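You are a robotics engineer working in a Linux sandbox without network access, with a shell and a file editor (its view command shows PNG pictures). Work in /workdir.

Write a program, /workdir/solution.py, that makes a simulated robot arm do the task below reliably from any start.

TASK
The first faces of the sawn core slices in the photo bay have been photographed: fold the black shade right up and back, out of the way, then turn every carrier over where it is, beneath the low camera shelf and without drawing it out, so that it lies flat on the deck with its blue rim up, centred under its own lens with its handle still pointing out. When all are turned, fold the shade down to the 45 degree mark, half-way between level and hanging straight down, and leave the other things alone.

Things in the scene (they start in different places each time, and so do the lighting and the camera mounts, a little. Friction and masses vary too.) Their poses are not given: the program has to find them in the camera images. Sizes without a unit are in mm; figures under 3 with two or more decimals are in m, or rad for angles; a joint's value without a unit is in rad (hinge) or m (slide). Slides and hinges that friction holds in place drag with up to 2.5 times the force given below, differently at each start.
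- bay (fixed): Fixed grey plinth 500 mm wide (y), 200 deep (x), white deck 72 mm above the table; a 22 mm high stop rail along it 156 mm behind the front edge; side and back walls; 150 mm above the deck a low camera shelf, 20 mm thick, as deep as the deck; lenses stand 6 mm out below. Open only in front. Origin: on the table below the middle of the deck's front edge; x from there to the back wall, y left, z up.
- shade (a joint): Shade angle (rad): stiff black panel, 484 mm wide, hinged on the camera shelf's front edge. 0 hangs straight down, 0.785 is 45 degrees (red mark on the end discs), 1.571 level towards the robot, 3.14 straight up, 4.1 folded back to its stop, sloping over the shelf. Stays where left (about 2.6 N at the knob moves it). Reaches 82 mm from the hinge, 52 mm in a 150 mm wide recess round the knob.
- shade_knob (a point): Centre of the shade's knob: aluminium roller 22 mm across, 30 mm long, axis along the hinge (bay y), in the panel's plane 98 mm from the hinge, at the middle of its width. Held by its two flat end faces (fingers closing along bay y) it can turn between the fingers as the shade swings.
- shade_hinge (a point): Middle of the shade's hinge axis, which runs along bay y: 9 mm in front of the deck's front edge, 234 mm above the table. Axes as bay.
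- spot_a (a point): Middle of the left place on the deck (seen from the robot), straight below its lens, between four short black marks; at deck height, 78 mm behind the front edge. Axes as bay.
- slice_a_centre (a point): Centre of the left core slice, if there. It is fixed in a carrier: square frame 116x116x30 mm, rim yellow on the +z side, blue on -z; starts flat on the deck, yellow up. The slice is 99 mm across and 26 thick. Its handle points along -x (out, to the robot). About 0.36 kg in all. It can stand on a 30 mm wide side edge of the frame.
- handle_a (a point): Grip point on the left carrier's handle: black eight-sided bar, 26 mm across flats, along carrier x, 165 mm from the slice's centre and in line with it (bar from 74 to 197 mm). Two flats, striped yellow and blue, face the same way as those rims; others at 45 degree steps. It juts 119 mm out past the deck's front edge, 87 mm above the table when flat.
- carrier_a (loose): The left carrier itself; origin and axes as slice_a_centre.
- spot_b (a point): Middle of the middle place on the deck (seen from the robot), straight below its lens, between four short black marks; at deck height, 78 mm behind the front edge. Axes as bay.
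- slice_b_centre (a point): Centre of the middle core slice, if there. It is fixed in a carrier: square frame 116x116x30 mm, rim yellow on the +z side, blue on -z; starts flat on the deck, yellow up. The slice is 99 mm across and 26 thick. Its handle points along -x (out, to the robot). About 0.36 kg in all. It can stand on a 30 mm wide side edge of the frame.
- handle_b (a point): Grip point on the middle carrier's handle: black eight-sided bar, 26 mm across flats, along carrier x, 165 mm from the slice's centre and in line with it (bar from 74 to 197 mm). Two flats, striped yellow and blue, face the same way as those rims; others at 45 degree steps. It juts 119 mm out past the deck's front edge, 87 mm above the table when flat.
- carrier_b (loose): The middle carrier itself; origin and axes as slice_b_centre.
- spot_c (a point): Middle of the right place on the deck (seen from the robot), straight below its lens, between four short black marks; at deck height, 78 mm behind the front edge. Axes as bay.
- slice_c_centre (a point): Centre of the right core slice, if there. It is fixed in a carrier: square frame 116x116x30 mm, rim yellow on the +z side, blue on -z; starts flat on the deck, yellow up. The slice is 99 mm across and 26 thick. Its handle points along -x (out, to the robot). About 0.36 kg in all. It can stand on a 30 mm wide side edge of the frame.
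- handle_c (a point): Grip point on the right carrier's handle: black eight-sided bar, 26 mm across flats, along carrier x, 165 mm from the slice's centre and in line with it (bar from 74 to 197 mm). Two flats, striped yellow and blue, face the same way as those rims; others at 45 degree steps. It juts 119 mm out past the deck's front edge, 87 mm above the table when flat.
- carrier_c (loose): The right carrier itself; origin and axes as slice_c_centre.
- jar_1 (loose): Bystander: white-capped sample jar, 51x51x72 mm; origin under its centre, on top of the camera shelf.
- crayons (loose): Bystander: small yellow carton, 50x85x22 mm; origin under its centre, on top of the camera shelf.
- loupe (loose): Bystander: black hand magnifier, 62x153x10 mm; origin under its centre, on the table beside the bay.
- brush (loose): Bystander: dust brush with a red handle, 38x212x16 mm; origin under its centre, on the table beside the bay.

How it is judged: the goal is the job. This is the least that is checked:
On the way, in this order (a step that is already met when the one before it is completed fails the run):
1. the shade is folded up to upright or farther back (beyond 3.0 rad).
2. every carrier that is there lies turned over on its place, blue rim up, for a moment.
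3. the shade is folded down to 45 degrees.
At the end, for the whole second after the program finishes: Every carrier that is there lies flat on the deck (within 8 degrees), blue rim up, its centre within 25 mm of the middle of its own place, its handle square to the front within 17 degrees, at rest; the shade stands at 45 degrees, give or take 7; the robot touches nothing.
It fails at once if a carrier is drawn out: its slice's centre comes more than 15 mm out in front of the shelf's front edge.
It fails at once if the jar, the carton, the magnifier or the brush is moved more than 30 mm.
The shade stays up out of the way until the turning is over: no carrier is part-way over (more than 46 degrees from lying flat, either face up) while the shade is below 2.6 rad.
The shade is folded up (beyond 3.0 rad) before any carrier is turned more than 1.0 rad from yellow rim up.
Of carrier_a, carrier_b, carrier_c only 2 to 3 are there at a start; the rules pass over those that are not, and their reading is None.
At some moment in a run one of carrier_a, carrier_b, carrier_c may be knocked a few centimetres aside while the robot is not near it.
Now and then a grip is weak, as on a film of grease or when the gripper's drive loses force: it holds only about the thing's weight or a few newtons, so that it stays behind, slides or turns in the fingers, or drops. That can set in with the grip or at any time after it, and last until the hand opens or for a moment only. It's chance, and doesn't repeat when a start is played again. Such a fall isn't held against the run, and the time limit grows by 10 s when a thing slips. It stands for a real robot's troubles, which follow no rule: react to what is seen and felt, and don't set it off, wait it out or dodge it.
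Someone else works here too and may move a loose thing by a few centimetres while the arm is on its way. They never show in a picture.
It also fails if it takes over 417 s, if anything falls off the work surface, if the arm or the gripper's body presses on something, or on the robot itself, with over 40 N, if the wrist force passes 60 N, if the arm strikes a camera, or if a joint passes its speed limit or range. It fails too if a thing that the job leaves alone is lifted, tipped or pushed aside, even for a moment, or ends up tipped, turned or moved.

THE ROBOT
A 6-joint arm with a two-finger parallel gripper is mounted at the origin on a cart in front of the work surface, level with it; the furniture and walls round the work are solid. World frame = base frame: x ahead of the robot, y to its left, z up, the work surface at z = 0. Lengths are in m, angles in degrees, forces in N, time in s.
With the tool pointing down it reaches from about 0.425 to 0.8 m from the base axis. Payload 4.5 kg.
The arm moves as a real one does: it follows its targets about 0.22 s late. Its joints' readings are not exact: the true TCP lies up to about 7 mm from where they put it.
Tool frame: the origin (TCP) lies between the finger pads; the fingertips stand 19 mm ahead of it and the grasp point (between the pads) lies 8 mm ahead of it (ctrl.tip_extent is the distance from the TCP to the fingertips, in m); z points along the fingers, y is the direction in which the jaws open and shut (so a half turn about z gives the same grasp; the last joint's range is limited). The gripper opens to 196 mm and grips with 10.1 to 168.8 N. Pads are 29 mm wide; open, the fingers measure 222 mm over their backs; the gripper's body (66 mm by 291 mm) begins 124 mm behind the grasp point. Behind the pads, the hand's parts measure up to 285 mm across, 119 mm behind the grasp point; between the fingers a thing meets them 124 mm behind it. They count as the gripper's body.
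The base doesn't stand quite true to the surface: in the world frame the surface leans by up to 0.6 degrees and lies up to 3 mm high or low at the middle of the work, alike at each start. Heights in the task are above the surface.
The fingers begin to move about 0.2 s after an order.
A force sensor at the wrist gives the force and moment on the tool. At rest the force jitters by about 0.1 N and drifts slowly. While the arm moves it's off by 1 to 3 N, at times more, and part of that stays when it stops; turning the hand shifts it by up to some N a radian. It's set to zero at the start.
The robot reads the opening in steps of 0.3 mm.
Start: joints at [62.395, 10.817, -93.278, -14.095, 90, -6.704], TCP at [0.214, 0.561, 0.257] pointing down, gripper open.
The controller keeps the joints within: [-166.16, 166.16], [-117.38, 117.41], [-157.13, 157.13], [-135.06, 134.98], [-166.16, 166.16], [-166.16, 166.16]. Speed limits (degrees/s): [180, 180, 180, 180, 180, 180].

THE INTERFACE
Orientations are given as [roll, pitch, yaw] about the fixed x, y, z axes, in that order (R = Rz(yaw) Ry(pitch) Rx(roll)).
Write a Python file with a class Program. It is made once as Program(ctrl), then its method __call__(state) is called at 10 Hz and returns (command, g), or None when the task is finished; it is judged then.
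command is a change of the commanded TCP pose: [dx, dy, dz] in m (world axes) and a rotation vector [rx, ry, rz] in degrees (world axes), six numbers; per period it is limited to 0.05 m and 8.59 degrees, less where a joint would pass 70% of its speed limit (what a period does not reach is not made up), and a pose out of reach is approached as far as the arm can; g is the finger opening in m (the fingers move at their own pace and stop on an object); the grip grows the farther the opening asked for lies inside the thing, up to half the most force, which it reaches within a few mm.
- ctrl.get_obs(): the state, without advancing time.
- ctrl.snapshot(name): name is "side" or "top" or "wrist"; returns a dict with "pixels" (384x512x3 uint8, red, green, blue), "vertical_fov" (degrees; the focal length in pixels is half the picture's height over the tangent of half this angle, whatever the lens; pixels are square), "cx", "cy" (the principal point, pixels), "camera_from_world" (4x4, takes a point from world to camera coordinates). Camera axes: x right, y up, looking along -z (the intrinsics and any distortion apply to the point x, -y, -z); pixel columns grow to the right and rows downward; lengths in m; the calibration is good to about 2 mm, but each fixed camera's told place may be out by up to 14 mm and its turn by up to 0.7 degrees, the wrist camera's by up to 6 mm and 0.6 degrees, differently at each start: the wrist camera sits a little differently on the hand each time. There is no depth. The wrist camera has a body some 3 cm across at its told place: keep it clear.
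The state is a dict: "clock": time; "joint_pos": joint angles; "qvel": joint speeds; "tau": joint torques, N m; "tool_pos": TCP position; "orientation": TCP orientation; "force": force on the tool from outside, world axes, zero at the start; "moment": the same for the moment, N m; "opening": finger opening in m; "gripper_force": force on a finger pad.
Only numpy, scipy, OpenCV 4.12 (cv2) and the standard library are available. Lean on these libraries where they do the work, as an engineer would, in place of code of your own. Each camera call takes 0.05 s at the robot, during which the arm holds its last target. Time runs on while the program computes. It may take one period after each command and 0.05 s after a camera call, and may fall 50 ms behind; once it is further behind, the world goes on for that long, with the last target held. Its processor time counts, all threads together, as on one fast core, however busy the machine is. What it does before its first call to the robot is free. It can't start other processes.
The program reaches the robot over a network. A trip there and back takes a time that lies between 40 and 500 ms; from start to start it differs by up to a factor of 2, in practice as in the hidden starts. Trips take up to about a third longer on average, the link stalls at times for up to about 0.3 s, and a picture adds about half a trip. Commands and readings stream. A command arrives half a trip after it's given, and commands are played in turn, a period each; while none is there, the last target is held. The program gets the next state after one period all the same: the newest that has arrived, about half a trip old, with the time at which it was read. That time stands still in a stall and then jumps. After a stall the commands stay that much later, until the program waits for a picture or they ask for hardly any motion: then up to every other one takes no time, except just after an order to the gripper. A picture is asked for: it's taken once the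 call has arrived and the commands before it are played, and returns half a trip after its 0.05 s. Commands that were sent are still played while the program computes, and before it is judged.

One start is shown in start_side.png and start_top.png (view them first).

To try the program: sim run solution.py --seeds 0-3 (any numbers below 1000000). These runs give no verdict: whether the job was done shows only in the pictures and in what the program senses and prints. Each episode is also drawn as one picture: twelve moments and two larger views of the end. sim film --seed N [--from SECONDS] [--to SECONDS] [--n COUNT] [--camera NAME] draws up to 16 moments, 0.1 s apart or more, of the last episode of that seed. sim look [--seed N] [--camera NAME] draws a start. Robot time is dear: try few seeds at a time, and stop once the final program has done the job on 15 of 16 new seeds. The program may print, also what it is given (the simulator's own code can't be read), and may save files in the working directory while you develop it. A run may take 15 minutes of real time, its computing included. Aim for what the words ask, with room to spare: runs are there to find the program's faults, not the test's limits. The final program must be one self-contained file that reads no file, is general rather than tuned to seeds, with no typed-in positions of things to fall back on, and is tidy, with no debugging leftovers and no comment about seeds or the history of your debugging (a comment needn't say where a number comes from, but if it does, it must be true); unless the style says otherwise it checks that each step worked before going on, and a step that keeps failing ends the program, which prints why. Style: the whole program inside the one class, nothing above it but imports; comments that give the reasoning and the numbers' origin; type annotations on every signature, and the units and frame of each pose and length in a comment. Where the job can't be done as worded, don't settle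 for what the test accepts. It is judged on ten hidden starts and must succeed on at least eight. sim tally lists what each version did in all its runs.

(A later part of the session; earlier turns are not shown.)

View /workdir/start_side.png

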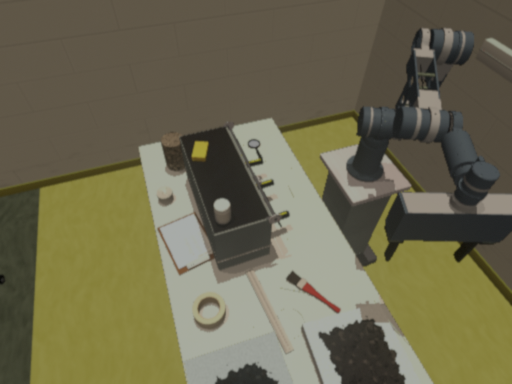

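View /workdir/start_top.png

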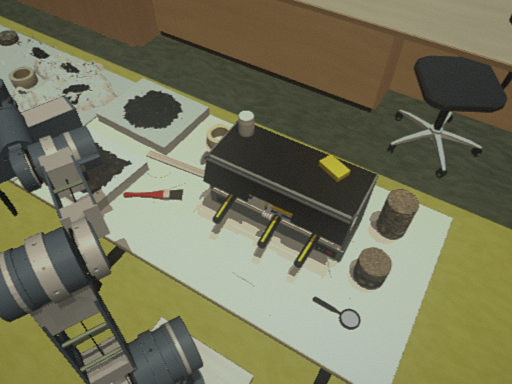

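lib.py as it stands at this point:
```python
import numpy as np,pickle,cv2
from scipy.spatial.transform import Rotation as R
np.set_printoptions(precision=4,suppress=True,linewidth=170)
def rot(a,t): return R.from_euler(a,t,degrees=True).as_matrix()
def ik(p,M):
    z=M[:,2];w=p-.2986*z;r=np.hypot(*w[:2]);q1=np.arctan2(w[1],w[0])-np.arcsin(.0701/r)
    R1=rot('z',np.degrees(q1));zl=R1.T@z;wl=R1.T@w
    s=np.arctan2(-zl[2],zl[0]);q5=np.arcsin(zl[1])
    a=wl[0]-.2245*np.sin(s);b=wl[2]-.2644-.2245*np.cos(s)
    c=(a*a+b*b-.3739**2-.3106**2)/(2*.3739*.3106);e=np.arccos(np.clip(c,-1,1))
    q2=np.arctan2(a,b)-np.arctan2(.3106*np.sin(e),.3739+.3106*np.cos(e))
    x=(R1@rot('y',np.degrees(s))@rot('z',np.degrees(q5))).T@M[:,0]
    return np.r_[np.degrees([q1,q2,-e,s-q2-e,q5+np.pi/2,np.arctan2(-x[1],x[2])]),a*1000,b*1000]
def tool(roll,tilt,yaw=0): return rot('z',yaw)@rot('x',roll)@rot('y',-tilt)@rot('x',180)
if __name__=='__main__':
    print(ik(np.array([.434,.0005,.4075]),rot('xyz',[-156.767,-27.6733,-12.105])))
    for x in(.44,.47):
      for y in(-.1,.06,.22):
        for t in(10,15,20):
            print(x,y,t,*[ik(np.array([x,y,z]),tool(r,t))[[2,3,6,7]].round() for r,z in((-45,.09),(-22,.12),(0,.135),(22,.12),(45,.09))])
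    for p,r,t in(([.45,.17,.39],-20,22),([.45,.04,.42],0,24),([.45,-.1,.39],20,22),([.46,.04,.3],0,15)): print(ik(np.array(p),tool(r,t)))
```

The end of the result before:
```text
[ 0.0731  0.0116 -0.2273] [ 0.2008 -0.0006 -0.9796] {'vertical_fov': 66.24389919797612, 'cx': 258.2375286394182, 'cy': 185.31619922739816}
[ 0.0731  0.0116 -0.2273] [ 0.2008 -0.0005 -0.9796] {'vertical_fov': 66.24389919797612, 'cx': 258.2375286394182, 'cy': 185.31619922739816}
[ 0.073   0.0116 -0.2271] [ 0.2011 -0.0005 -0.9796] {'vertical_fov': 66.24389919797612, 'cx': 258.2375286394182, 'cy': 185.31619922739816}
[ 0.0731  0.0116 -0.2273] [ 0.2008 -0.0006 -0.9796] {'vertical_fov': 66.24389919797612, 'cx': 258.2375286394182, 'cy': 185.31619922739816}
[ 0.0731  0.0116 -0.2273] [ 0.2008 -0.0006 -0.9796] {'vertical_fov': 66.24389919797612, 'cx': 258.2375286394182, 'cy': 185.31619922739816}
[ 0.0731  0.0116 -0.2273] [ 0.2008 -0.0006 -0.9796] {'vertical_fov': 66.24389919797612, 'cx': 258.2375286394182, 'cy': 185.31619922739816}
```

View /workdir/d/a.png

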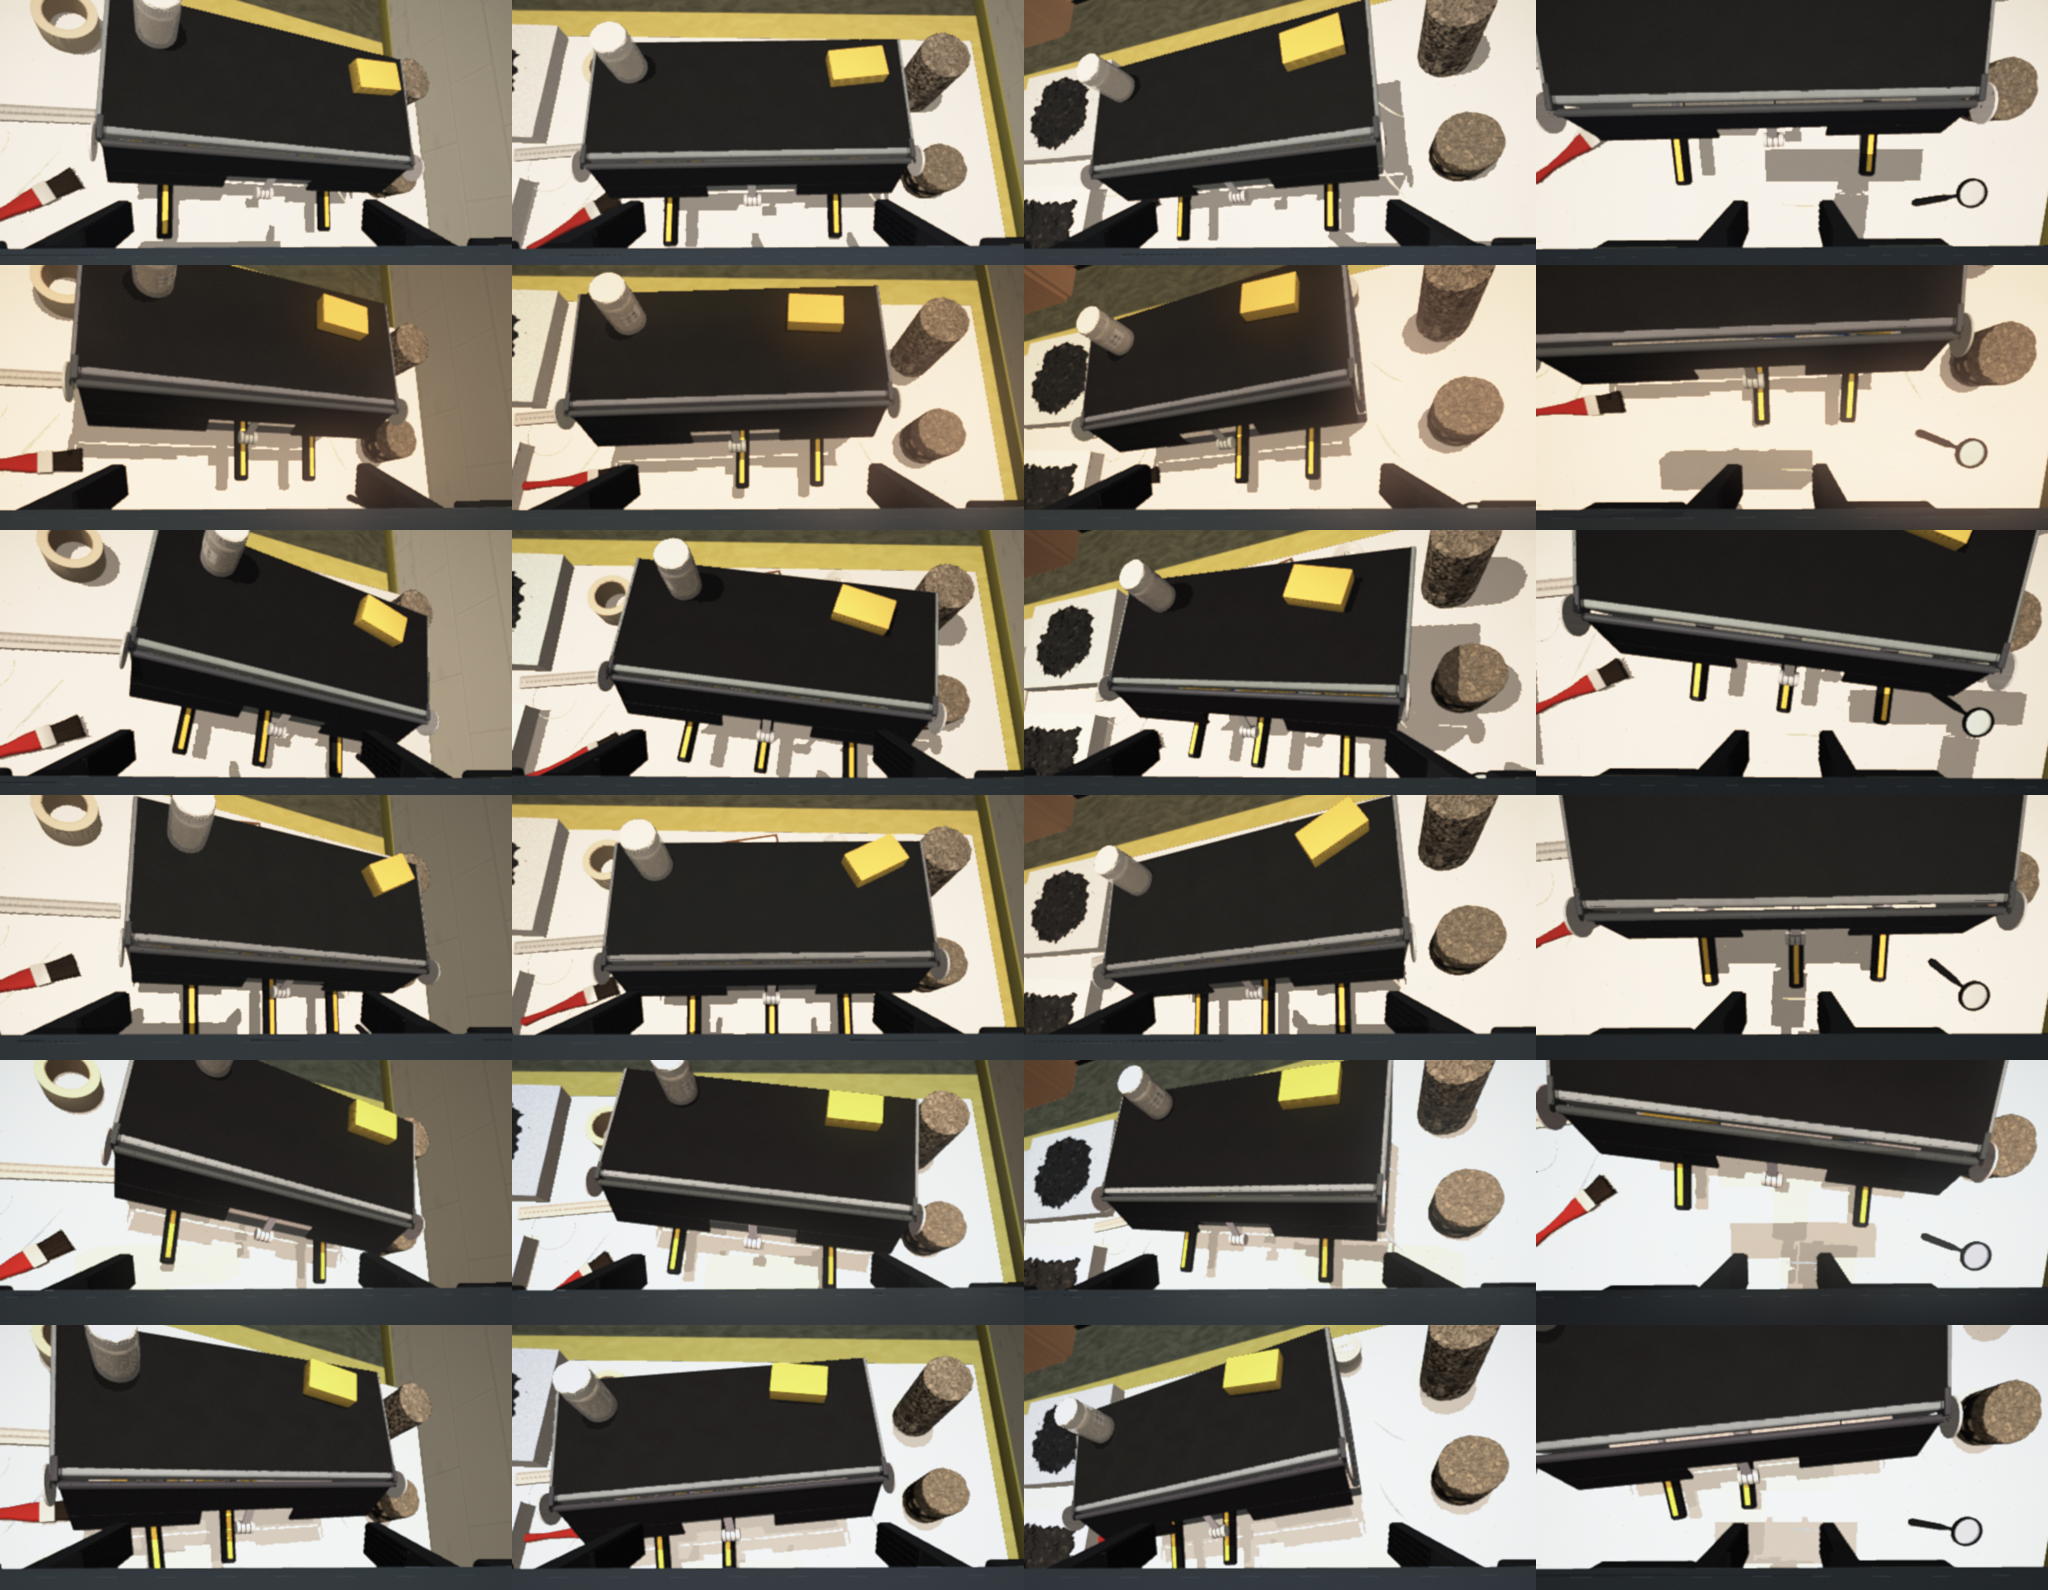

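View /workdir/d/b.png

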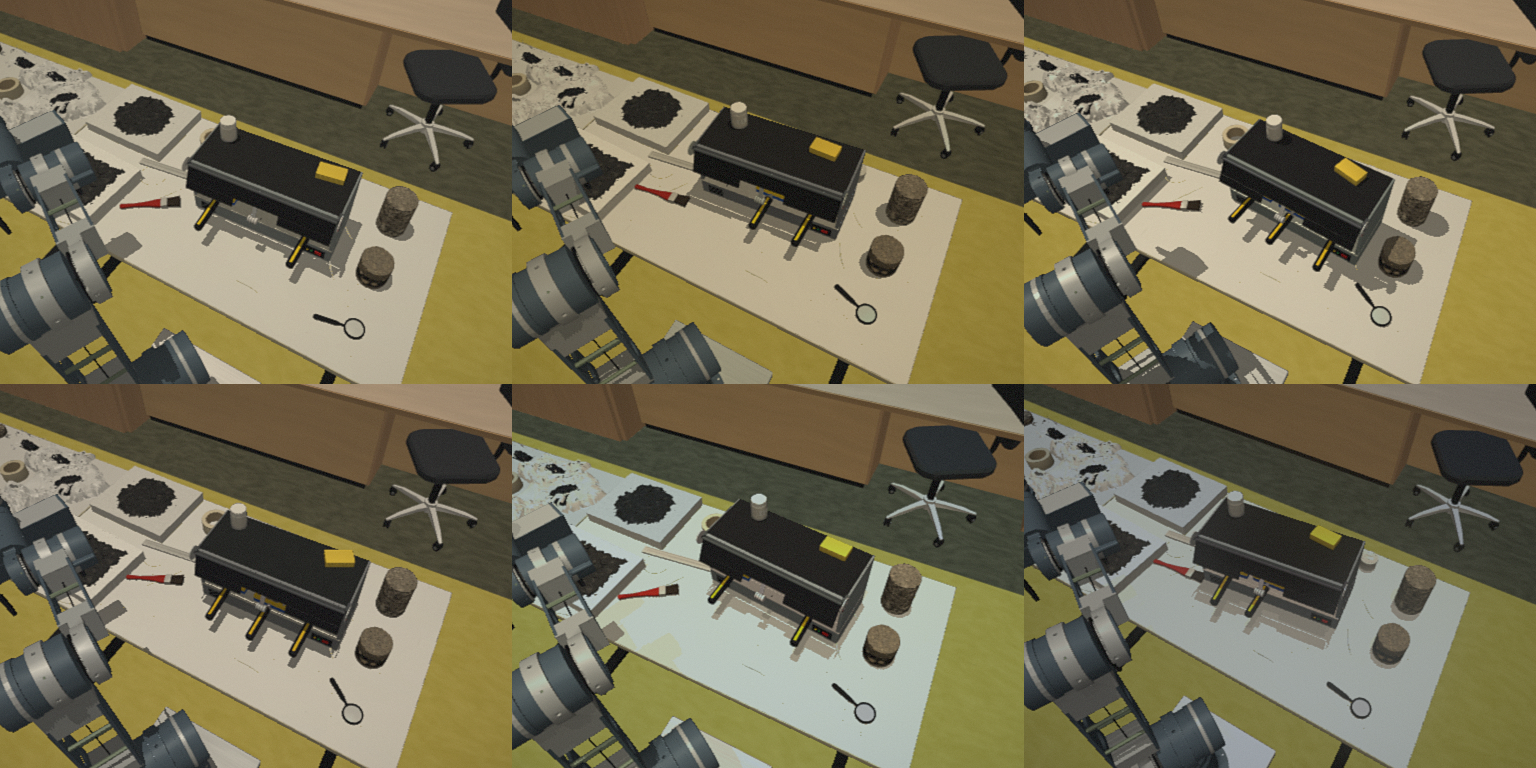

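```bash
cd /workdir; cat >> lib.py <<'E'
def pose(p=(0,0,0),M=np.eye(3)):
    T=np.eye(4);T[:3,:3]=M;T[:3,3]=p;return T
def ap(T,P): return np.asarray(P)@T[:3,:3].T+T[:3,3]
def proj(d,C,P,k1=0):
    Q=ap(C,P);f=192/np.tan(np.radians(d['vertical_fov']/2));n=np.stack([Q[...,0],-Q[...,1]],-1)/-Q[...,2:]
    return n*(1+k1*(n*n).sum(-1,keepdims=True))*f+[d['cx'],d['cy']]
def tp(st): return pose(st['tool_pos'],rot('xyz',st['orientation']))
def coarse(d):
    s=.004;xs=np.arange(.25,1.1,s);ys=np.arange(-.6,.6,s)
    X,Y=np.meshgrid(xs,ys,indexing='ij');uv=proj(d,d['camera_from_world'],np.stack([X,Y,X*0+.242],-1)).astype('f')
    g=cv2.remap(np.log(d['pixels'].astype('f').mean(2)+20),uv,None,cv2.INTER_LINEAR,borderMode=cv2.BORDER_REPLICATE)
    U,V=np.mgrid[-45:46,-75:76]*s;best=(-9,)
    for a in np.arange(-20,20.1,1):
        c,n=np.cos(np.radians(a)),np.sin(np.radians(a));e=np.maximum(abs(c*U+n*V)-.095,abs(c*V-n*U)-.244)
        t=(e>0).astype('f');m=((e<.010)&(e>-.03)).astype('f')
        r=np.nan_to_num(cv2.matchTemplate(g,(t-t[m>0].mean())*m,cv2.TM_CCORR))/((t-t[m>0].mean())**2*m).sum()
        _,v,_,l=cv2.minMaxLoc(r)
        if v>best[0]: best=(v,xs[l[1]+45]-.105*c,ys[l[0]+75]-.105*n,a)
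    return best
E
cat > t1.py <<'E'
from lib import *
S=[pickle.load(open(f'd/sv{i}.pkl','rb')) for i in range(6)]
for s in S: print(np.array(coarse(s[0]['top'])))
out=[]
for k in(2,4):
  d=S[0][k];w=d['wrist'];im=cv2.resize((255*(w['pixels'][:265]/255)**.5).astype('u1'),None,fx=4,fy=4,interpolation=cv2.INTER_CUBIC)
  o=d['st']['opening']/2
  for P in [[x,y*o,z] for x in(-.0145,.0145) for y in(-1,1) for z in(.019,0,-.05)]:
    cv2.circle(im,tuple((proj(w,w['camera_from_world']@tp(d['st']),P)*4+1.5).astype(int).tolist()),3,(255,0,0),-1)
  out.append(im[300:])
cv2.imwrite('d/a.png',np.vstack(out)[:,:,::-1])
E
python3 t1.py
```

View /workdir/d/a.png

```text
[0.7136 0.581  0.064  0.    ]
[0.5706 0.5851 0.1083 2.    ]
[ 0.725   0.5818  0.0448 -7.    ]
[0.6562 0.553  0.0262 1.    ]
[ 0.5874  0.582   0.0586 -8.    ]
[0.5928 0.5536 0.113  6.    ]
```

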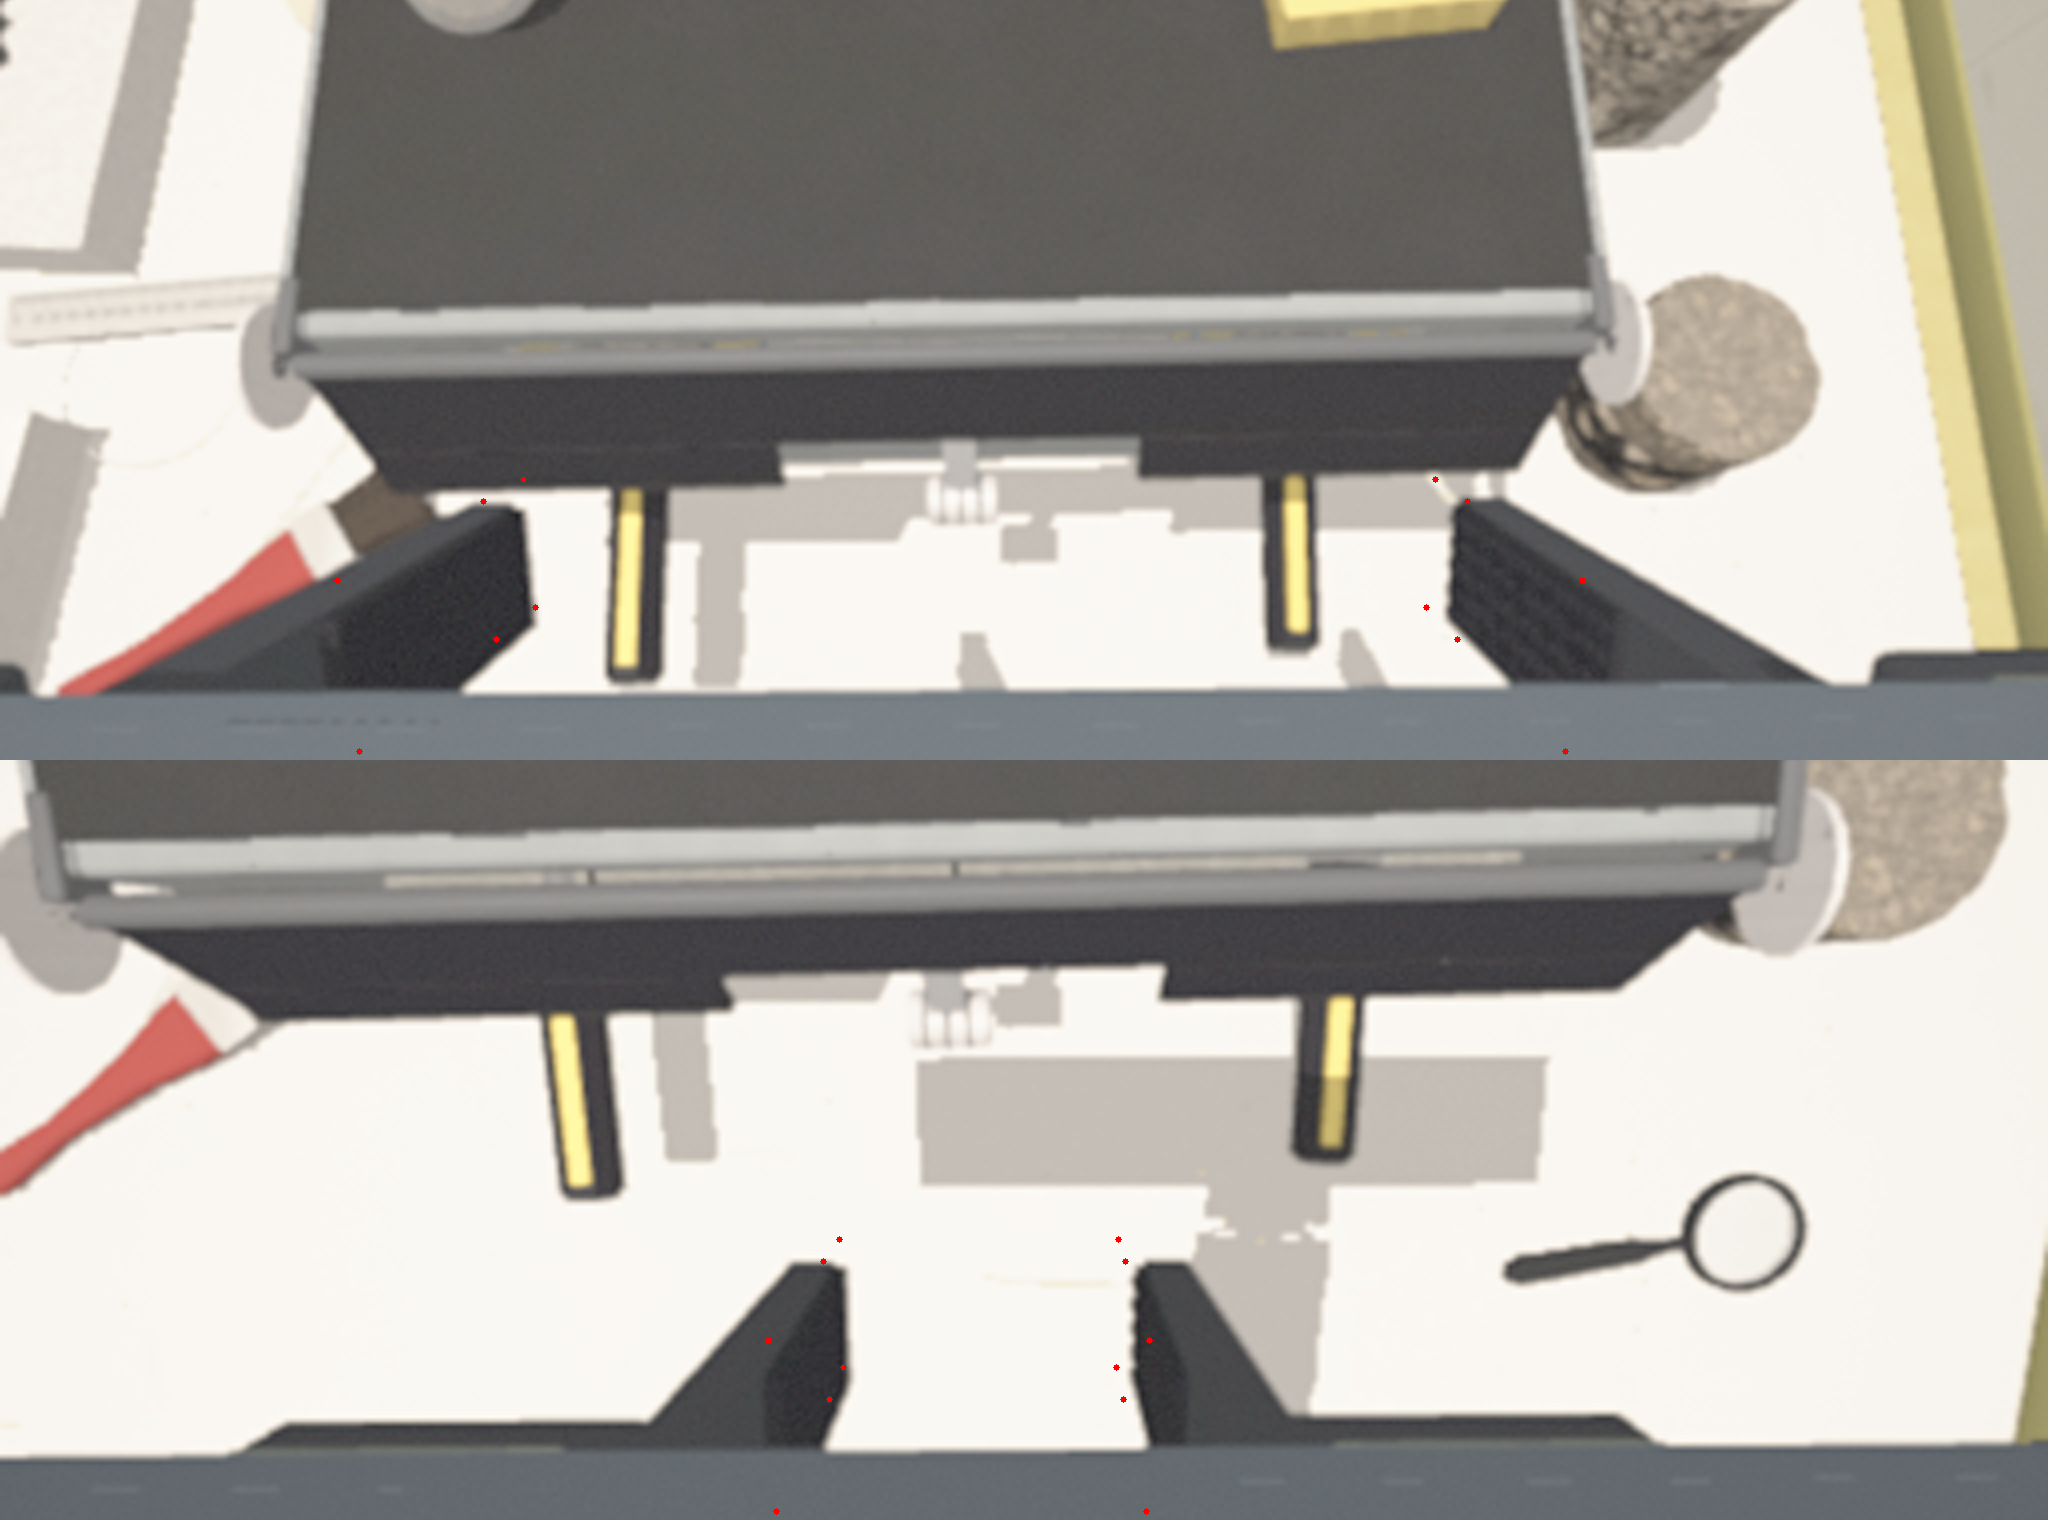

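```bash
cd /workdir; cat > t2.py <<'E'
from lib import *
from scipy.optimize import least_squares
from scipy.ndimage import map_coordinates
S=[pickle.load(open(f'd/sv{i}.pkl','rb')) for i in range(6)]
def six(v): return pose(v[:3],R.from_rotvec(v[3:6]).as_matrix())
names='k1 x0 x1 hw tip top low out bodyx pan rec th'.split()
G0=np.array([0,.008,.2,.244,.019,.0145,.0145,.012,.033,.082,.052,.002]);GS=np.array([.05,.005,.005,.005,.0005,.001,.001,.002,.002,.0003,.001,.001])
def seg(a,b,o,n): 
    P=np.linspace(a,b,n);return np.stack([P,P+.001*np.subtract(b,a)/np.linalg.norm(np.subtract(b,a)),P+.001*np.array(o)],1)
def model(G,a,o):
    k1,x0,x1,hw,tip,top,low,out,bx,pan,rec,th=G;z=.242
    B=[seg([x0,-.23,z],[x0,.23,z],[-1,0,0],24),seg([x1,-.23,z],[x1,.23,z],[1,0,0],24)];F=[]
    u=np.array([-np.sin(a),0,-np.cos(a)]);h=np.array([-.009,0,.234])+th*np.array([u[2],0,-u[0]]);Y=np.array([0,1,0])
    B.append(seg(h+u*rec-Y*.065,h+u*rec+Y*.065,u,8))
    for s in(1,-1):
        B+=[seg([.035,s*hw,z],[.19,s*hw,z],[0,s,0],14),seg(h+u*pan+s*Y*.085,h+u*pan+s*Y*.23,u,12),seg(h+u*.03+s*Y*.242,h+u*.075+s*Y*.242,s*Y,5),seg(h+u*.06+s*Y*.075,h+u*.075+s*Y*.075,-s*Y,3)]
        F+=[seg([-.01,s*o,tip],[.01,s*o,tip],[0,-s,0],6),seg([top,s*(o+.004),tip],[top,s*(o+.008),tip],[1,0,0],3),seg([-low,s*o,0],[-low,s*o,.014],[0,-s,0],4),seg([top,s*(o+out),-.035],[top,s*(o+out),.012],[0,s,0],8)]
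    F.append(seg([bx,.005-o*.35,-.116],[bx,.005+o*.35,-.116],[1,0,0],8))
    return np.vstack(B),np.vstack(F)
def pr(G,v,d):
    w=d['wrist'];B,F=model(G,v[12],d['st']['opening']/2);C=six(v[6:12])@w['camera_from_world']
    return np.vstack([proj(w,C@six(v),B,G[0]),proj(w,C@tp(d['st']),F,G[0])])
def match(im,U,r):
    t=U[:,1]-U[:,0];n=np.c_[-t[:,1],t[:,0]];n/=np.linalg.norm(n,axis=1)[:,None];n*=np.sign((n*(U[:,2]-U[:,0])).sum(1))[:,None]
    s=np.arange(-r,r+.01,.25);f=lambda o:map_coordinates(im,(U[:,0,None]+n[:,None]*(s+o)[:,None]).T[::-1],order=1,cval=np.nan).T
    g=np.nan_to_num(f(.75)-f(-.75));dark=np.nan_to_num(f(-2.5),nan=255)<70
    g=g*dark;i=g.argmax(1);ok=(g.max(1)>12)&(i>0)&(i<len(s)-1)
    return U[:,0]+n*s[i,None],n*ok[:,None]
V=[]
for s in S:
    _,x,y,a=coarse(s[0]['top']);V.append(np.r_[x,y,0,0,0,np.radians(a),np.zeros(6),.3])
V=np.array(V);V0=V.copy();VS=np.r_[.05,.05,.005,.01,.01,.1,[.004]*3,[.01]*3,1];G=G0.copy()
for it,r in enumerate((14,10,6,4,3,2.5)):
    M=[[match(cv2.GaussianBlur(d['wrist']['pixels'].astype('f').mean(2),(0,0),.6),pr(G,v,d),r) for d in s[1:]] for s,v in zip(S,V)]
    def res(G,v,i): return np.r_[np.hstack([((pr(G,v,d)[:,0]-m[0])*m[1]).sum(1) for d,m in zip(S[i][1:],M[i])]),.5*(v-V0[i])/VS]
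    for i in range(6): V[i]=least_squares(lambda v:res(G,v,i),V[i],loss='soft_l1' if it<2 else 'cauchy',f_scale=max(.5,r/6),x_scale=VS).x
    if it>=3:
        x=least_squares(lambda x:np.hstack([res(x[:12],x[12:].reshape(6,-1)[i],i) for i in range(6)]+[(x[:12]-G0)/GS/4]*16),np.r_[G,V.ravel()],loss='cauchy',f_scale=.5,x_scale='jac',max_nfev=12).x;G=x[:12];V=x[12:].reshape(6,-1)
        print(dict(zip(names,G.round(4).tolist())))
print(V);print([np.sqrt(np.mean(res(G,V[i],i)**2)).round(2) for i in range(6)])
out=[]
for i,k in((0,1),(1,3),(5,2)):
    d=S[i][k];im=cv2.resize(d['wrist']['pixels'][:265],None,fx=3,fy=3,interpolation=cv2.INTER_CUBIC)
    for u,n in zip(pr(G,V[i],d)[:,0],M[i][k-1][1]): cv2.circle(im,tuple((u*3+1.5).astype(int).tolist()),2,(0,255,0) if n.any() else (255,0,0),-1)
    out.append(im)
cv2.imwrite('d/a.png',np.vstack(out)[:,:,::-1])
E
time python3 t2.py
```

View /workdir/d/a.png

```text
{'k1': 0.0104, 'x0': 0.0132, 'x1': 0.2011, 'hw': 0.2432, 'tip': 0.0164, 'top': 0.0168, 'low': 0.0102, 'out': 0.0122, 'bodyx': 0.0312, 'pan': 0.0814, 'rec': 0.0516, 'th': -0.0045}
{'k1': 0.0077, 'x0': 0.012, 'x1': 0.2003, 'hw': 0.244, 'tip': 0.0158, 'top': 0.0185, 'low': 0.0085, 'out': 0.0119, 'bodyx': 0.0322, 'pan': 0.0822, 'rec': 0.052, 'th': -0.0031}
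{'k1': 0.008, 'x0': 0.012, 'x1': 0.2004, 'hw': 0.244, 'tip': 0.016, 'top': 0.0187, 'low': 0.0083, 'out': 0.0119, 'bodyx': 0.0324, 'pan': 0.0822, 'rec': 0.052, 'th': -0.0032}
[[ 0.5646  0.0661  0.0019  0.0138  0.0089  0.0155  0.0007 -0.0061  0.0004 -0.0069 -0.0049  0.0063  0.4229]
 [ 0.5943  0.0911  0.0027  0.0145  0.012   0.0345 -0.0056 -0.005  -0.0002 -0.007  -0.0097  0.0048  0.3882]
 [ 0.5579  0.0402  0.0018  0.0155  0.0159 -0.1249 -0.0017 -0.007  -0.0023 -0.004  -0.0161 -0.0038 -0.3981]
 [ 0.5502  0.0331  0.0014  0.0149  0.0063  0.0118 -0.001  -0.0023  0.002  -0.0097 -0.0072  0.003   0.3516]
 [ 0.597   0.0599  0.0022  0.013   0.0102 -0.1286 -0.0016  0.0008 -0.0051 -0.0108 -0.01    0.0073  0.5049]
 [ 0.5554  0.1074  0.0023  0.011   0.0073  0.0934  0.0007 -0.0036  0.0034 -0.0087 -0.0075  0.0046  0.5415]]
[np.float64(0.47), np.float64(0.54), np.float64(0.58), np.float64(0.53), np.float64(0.48), np.float64(0.48)]

real	0m54.956s
user	1m32.316s
sys	0m0.252s
```

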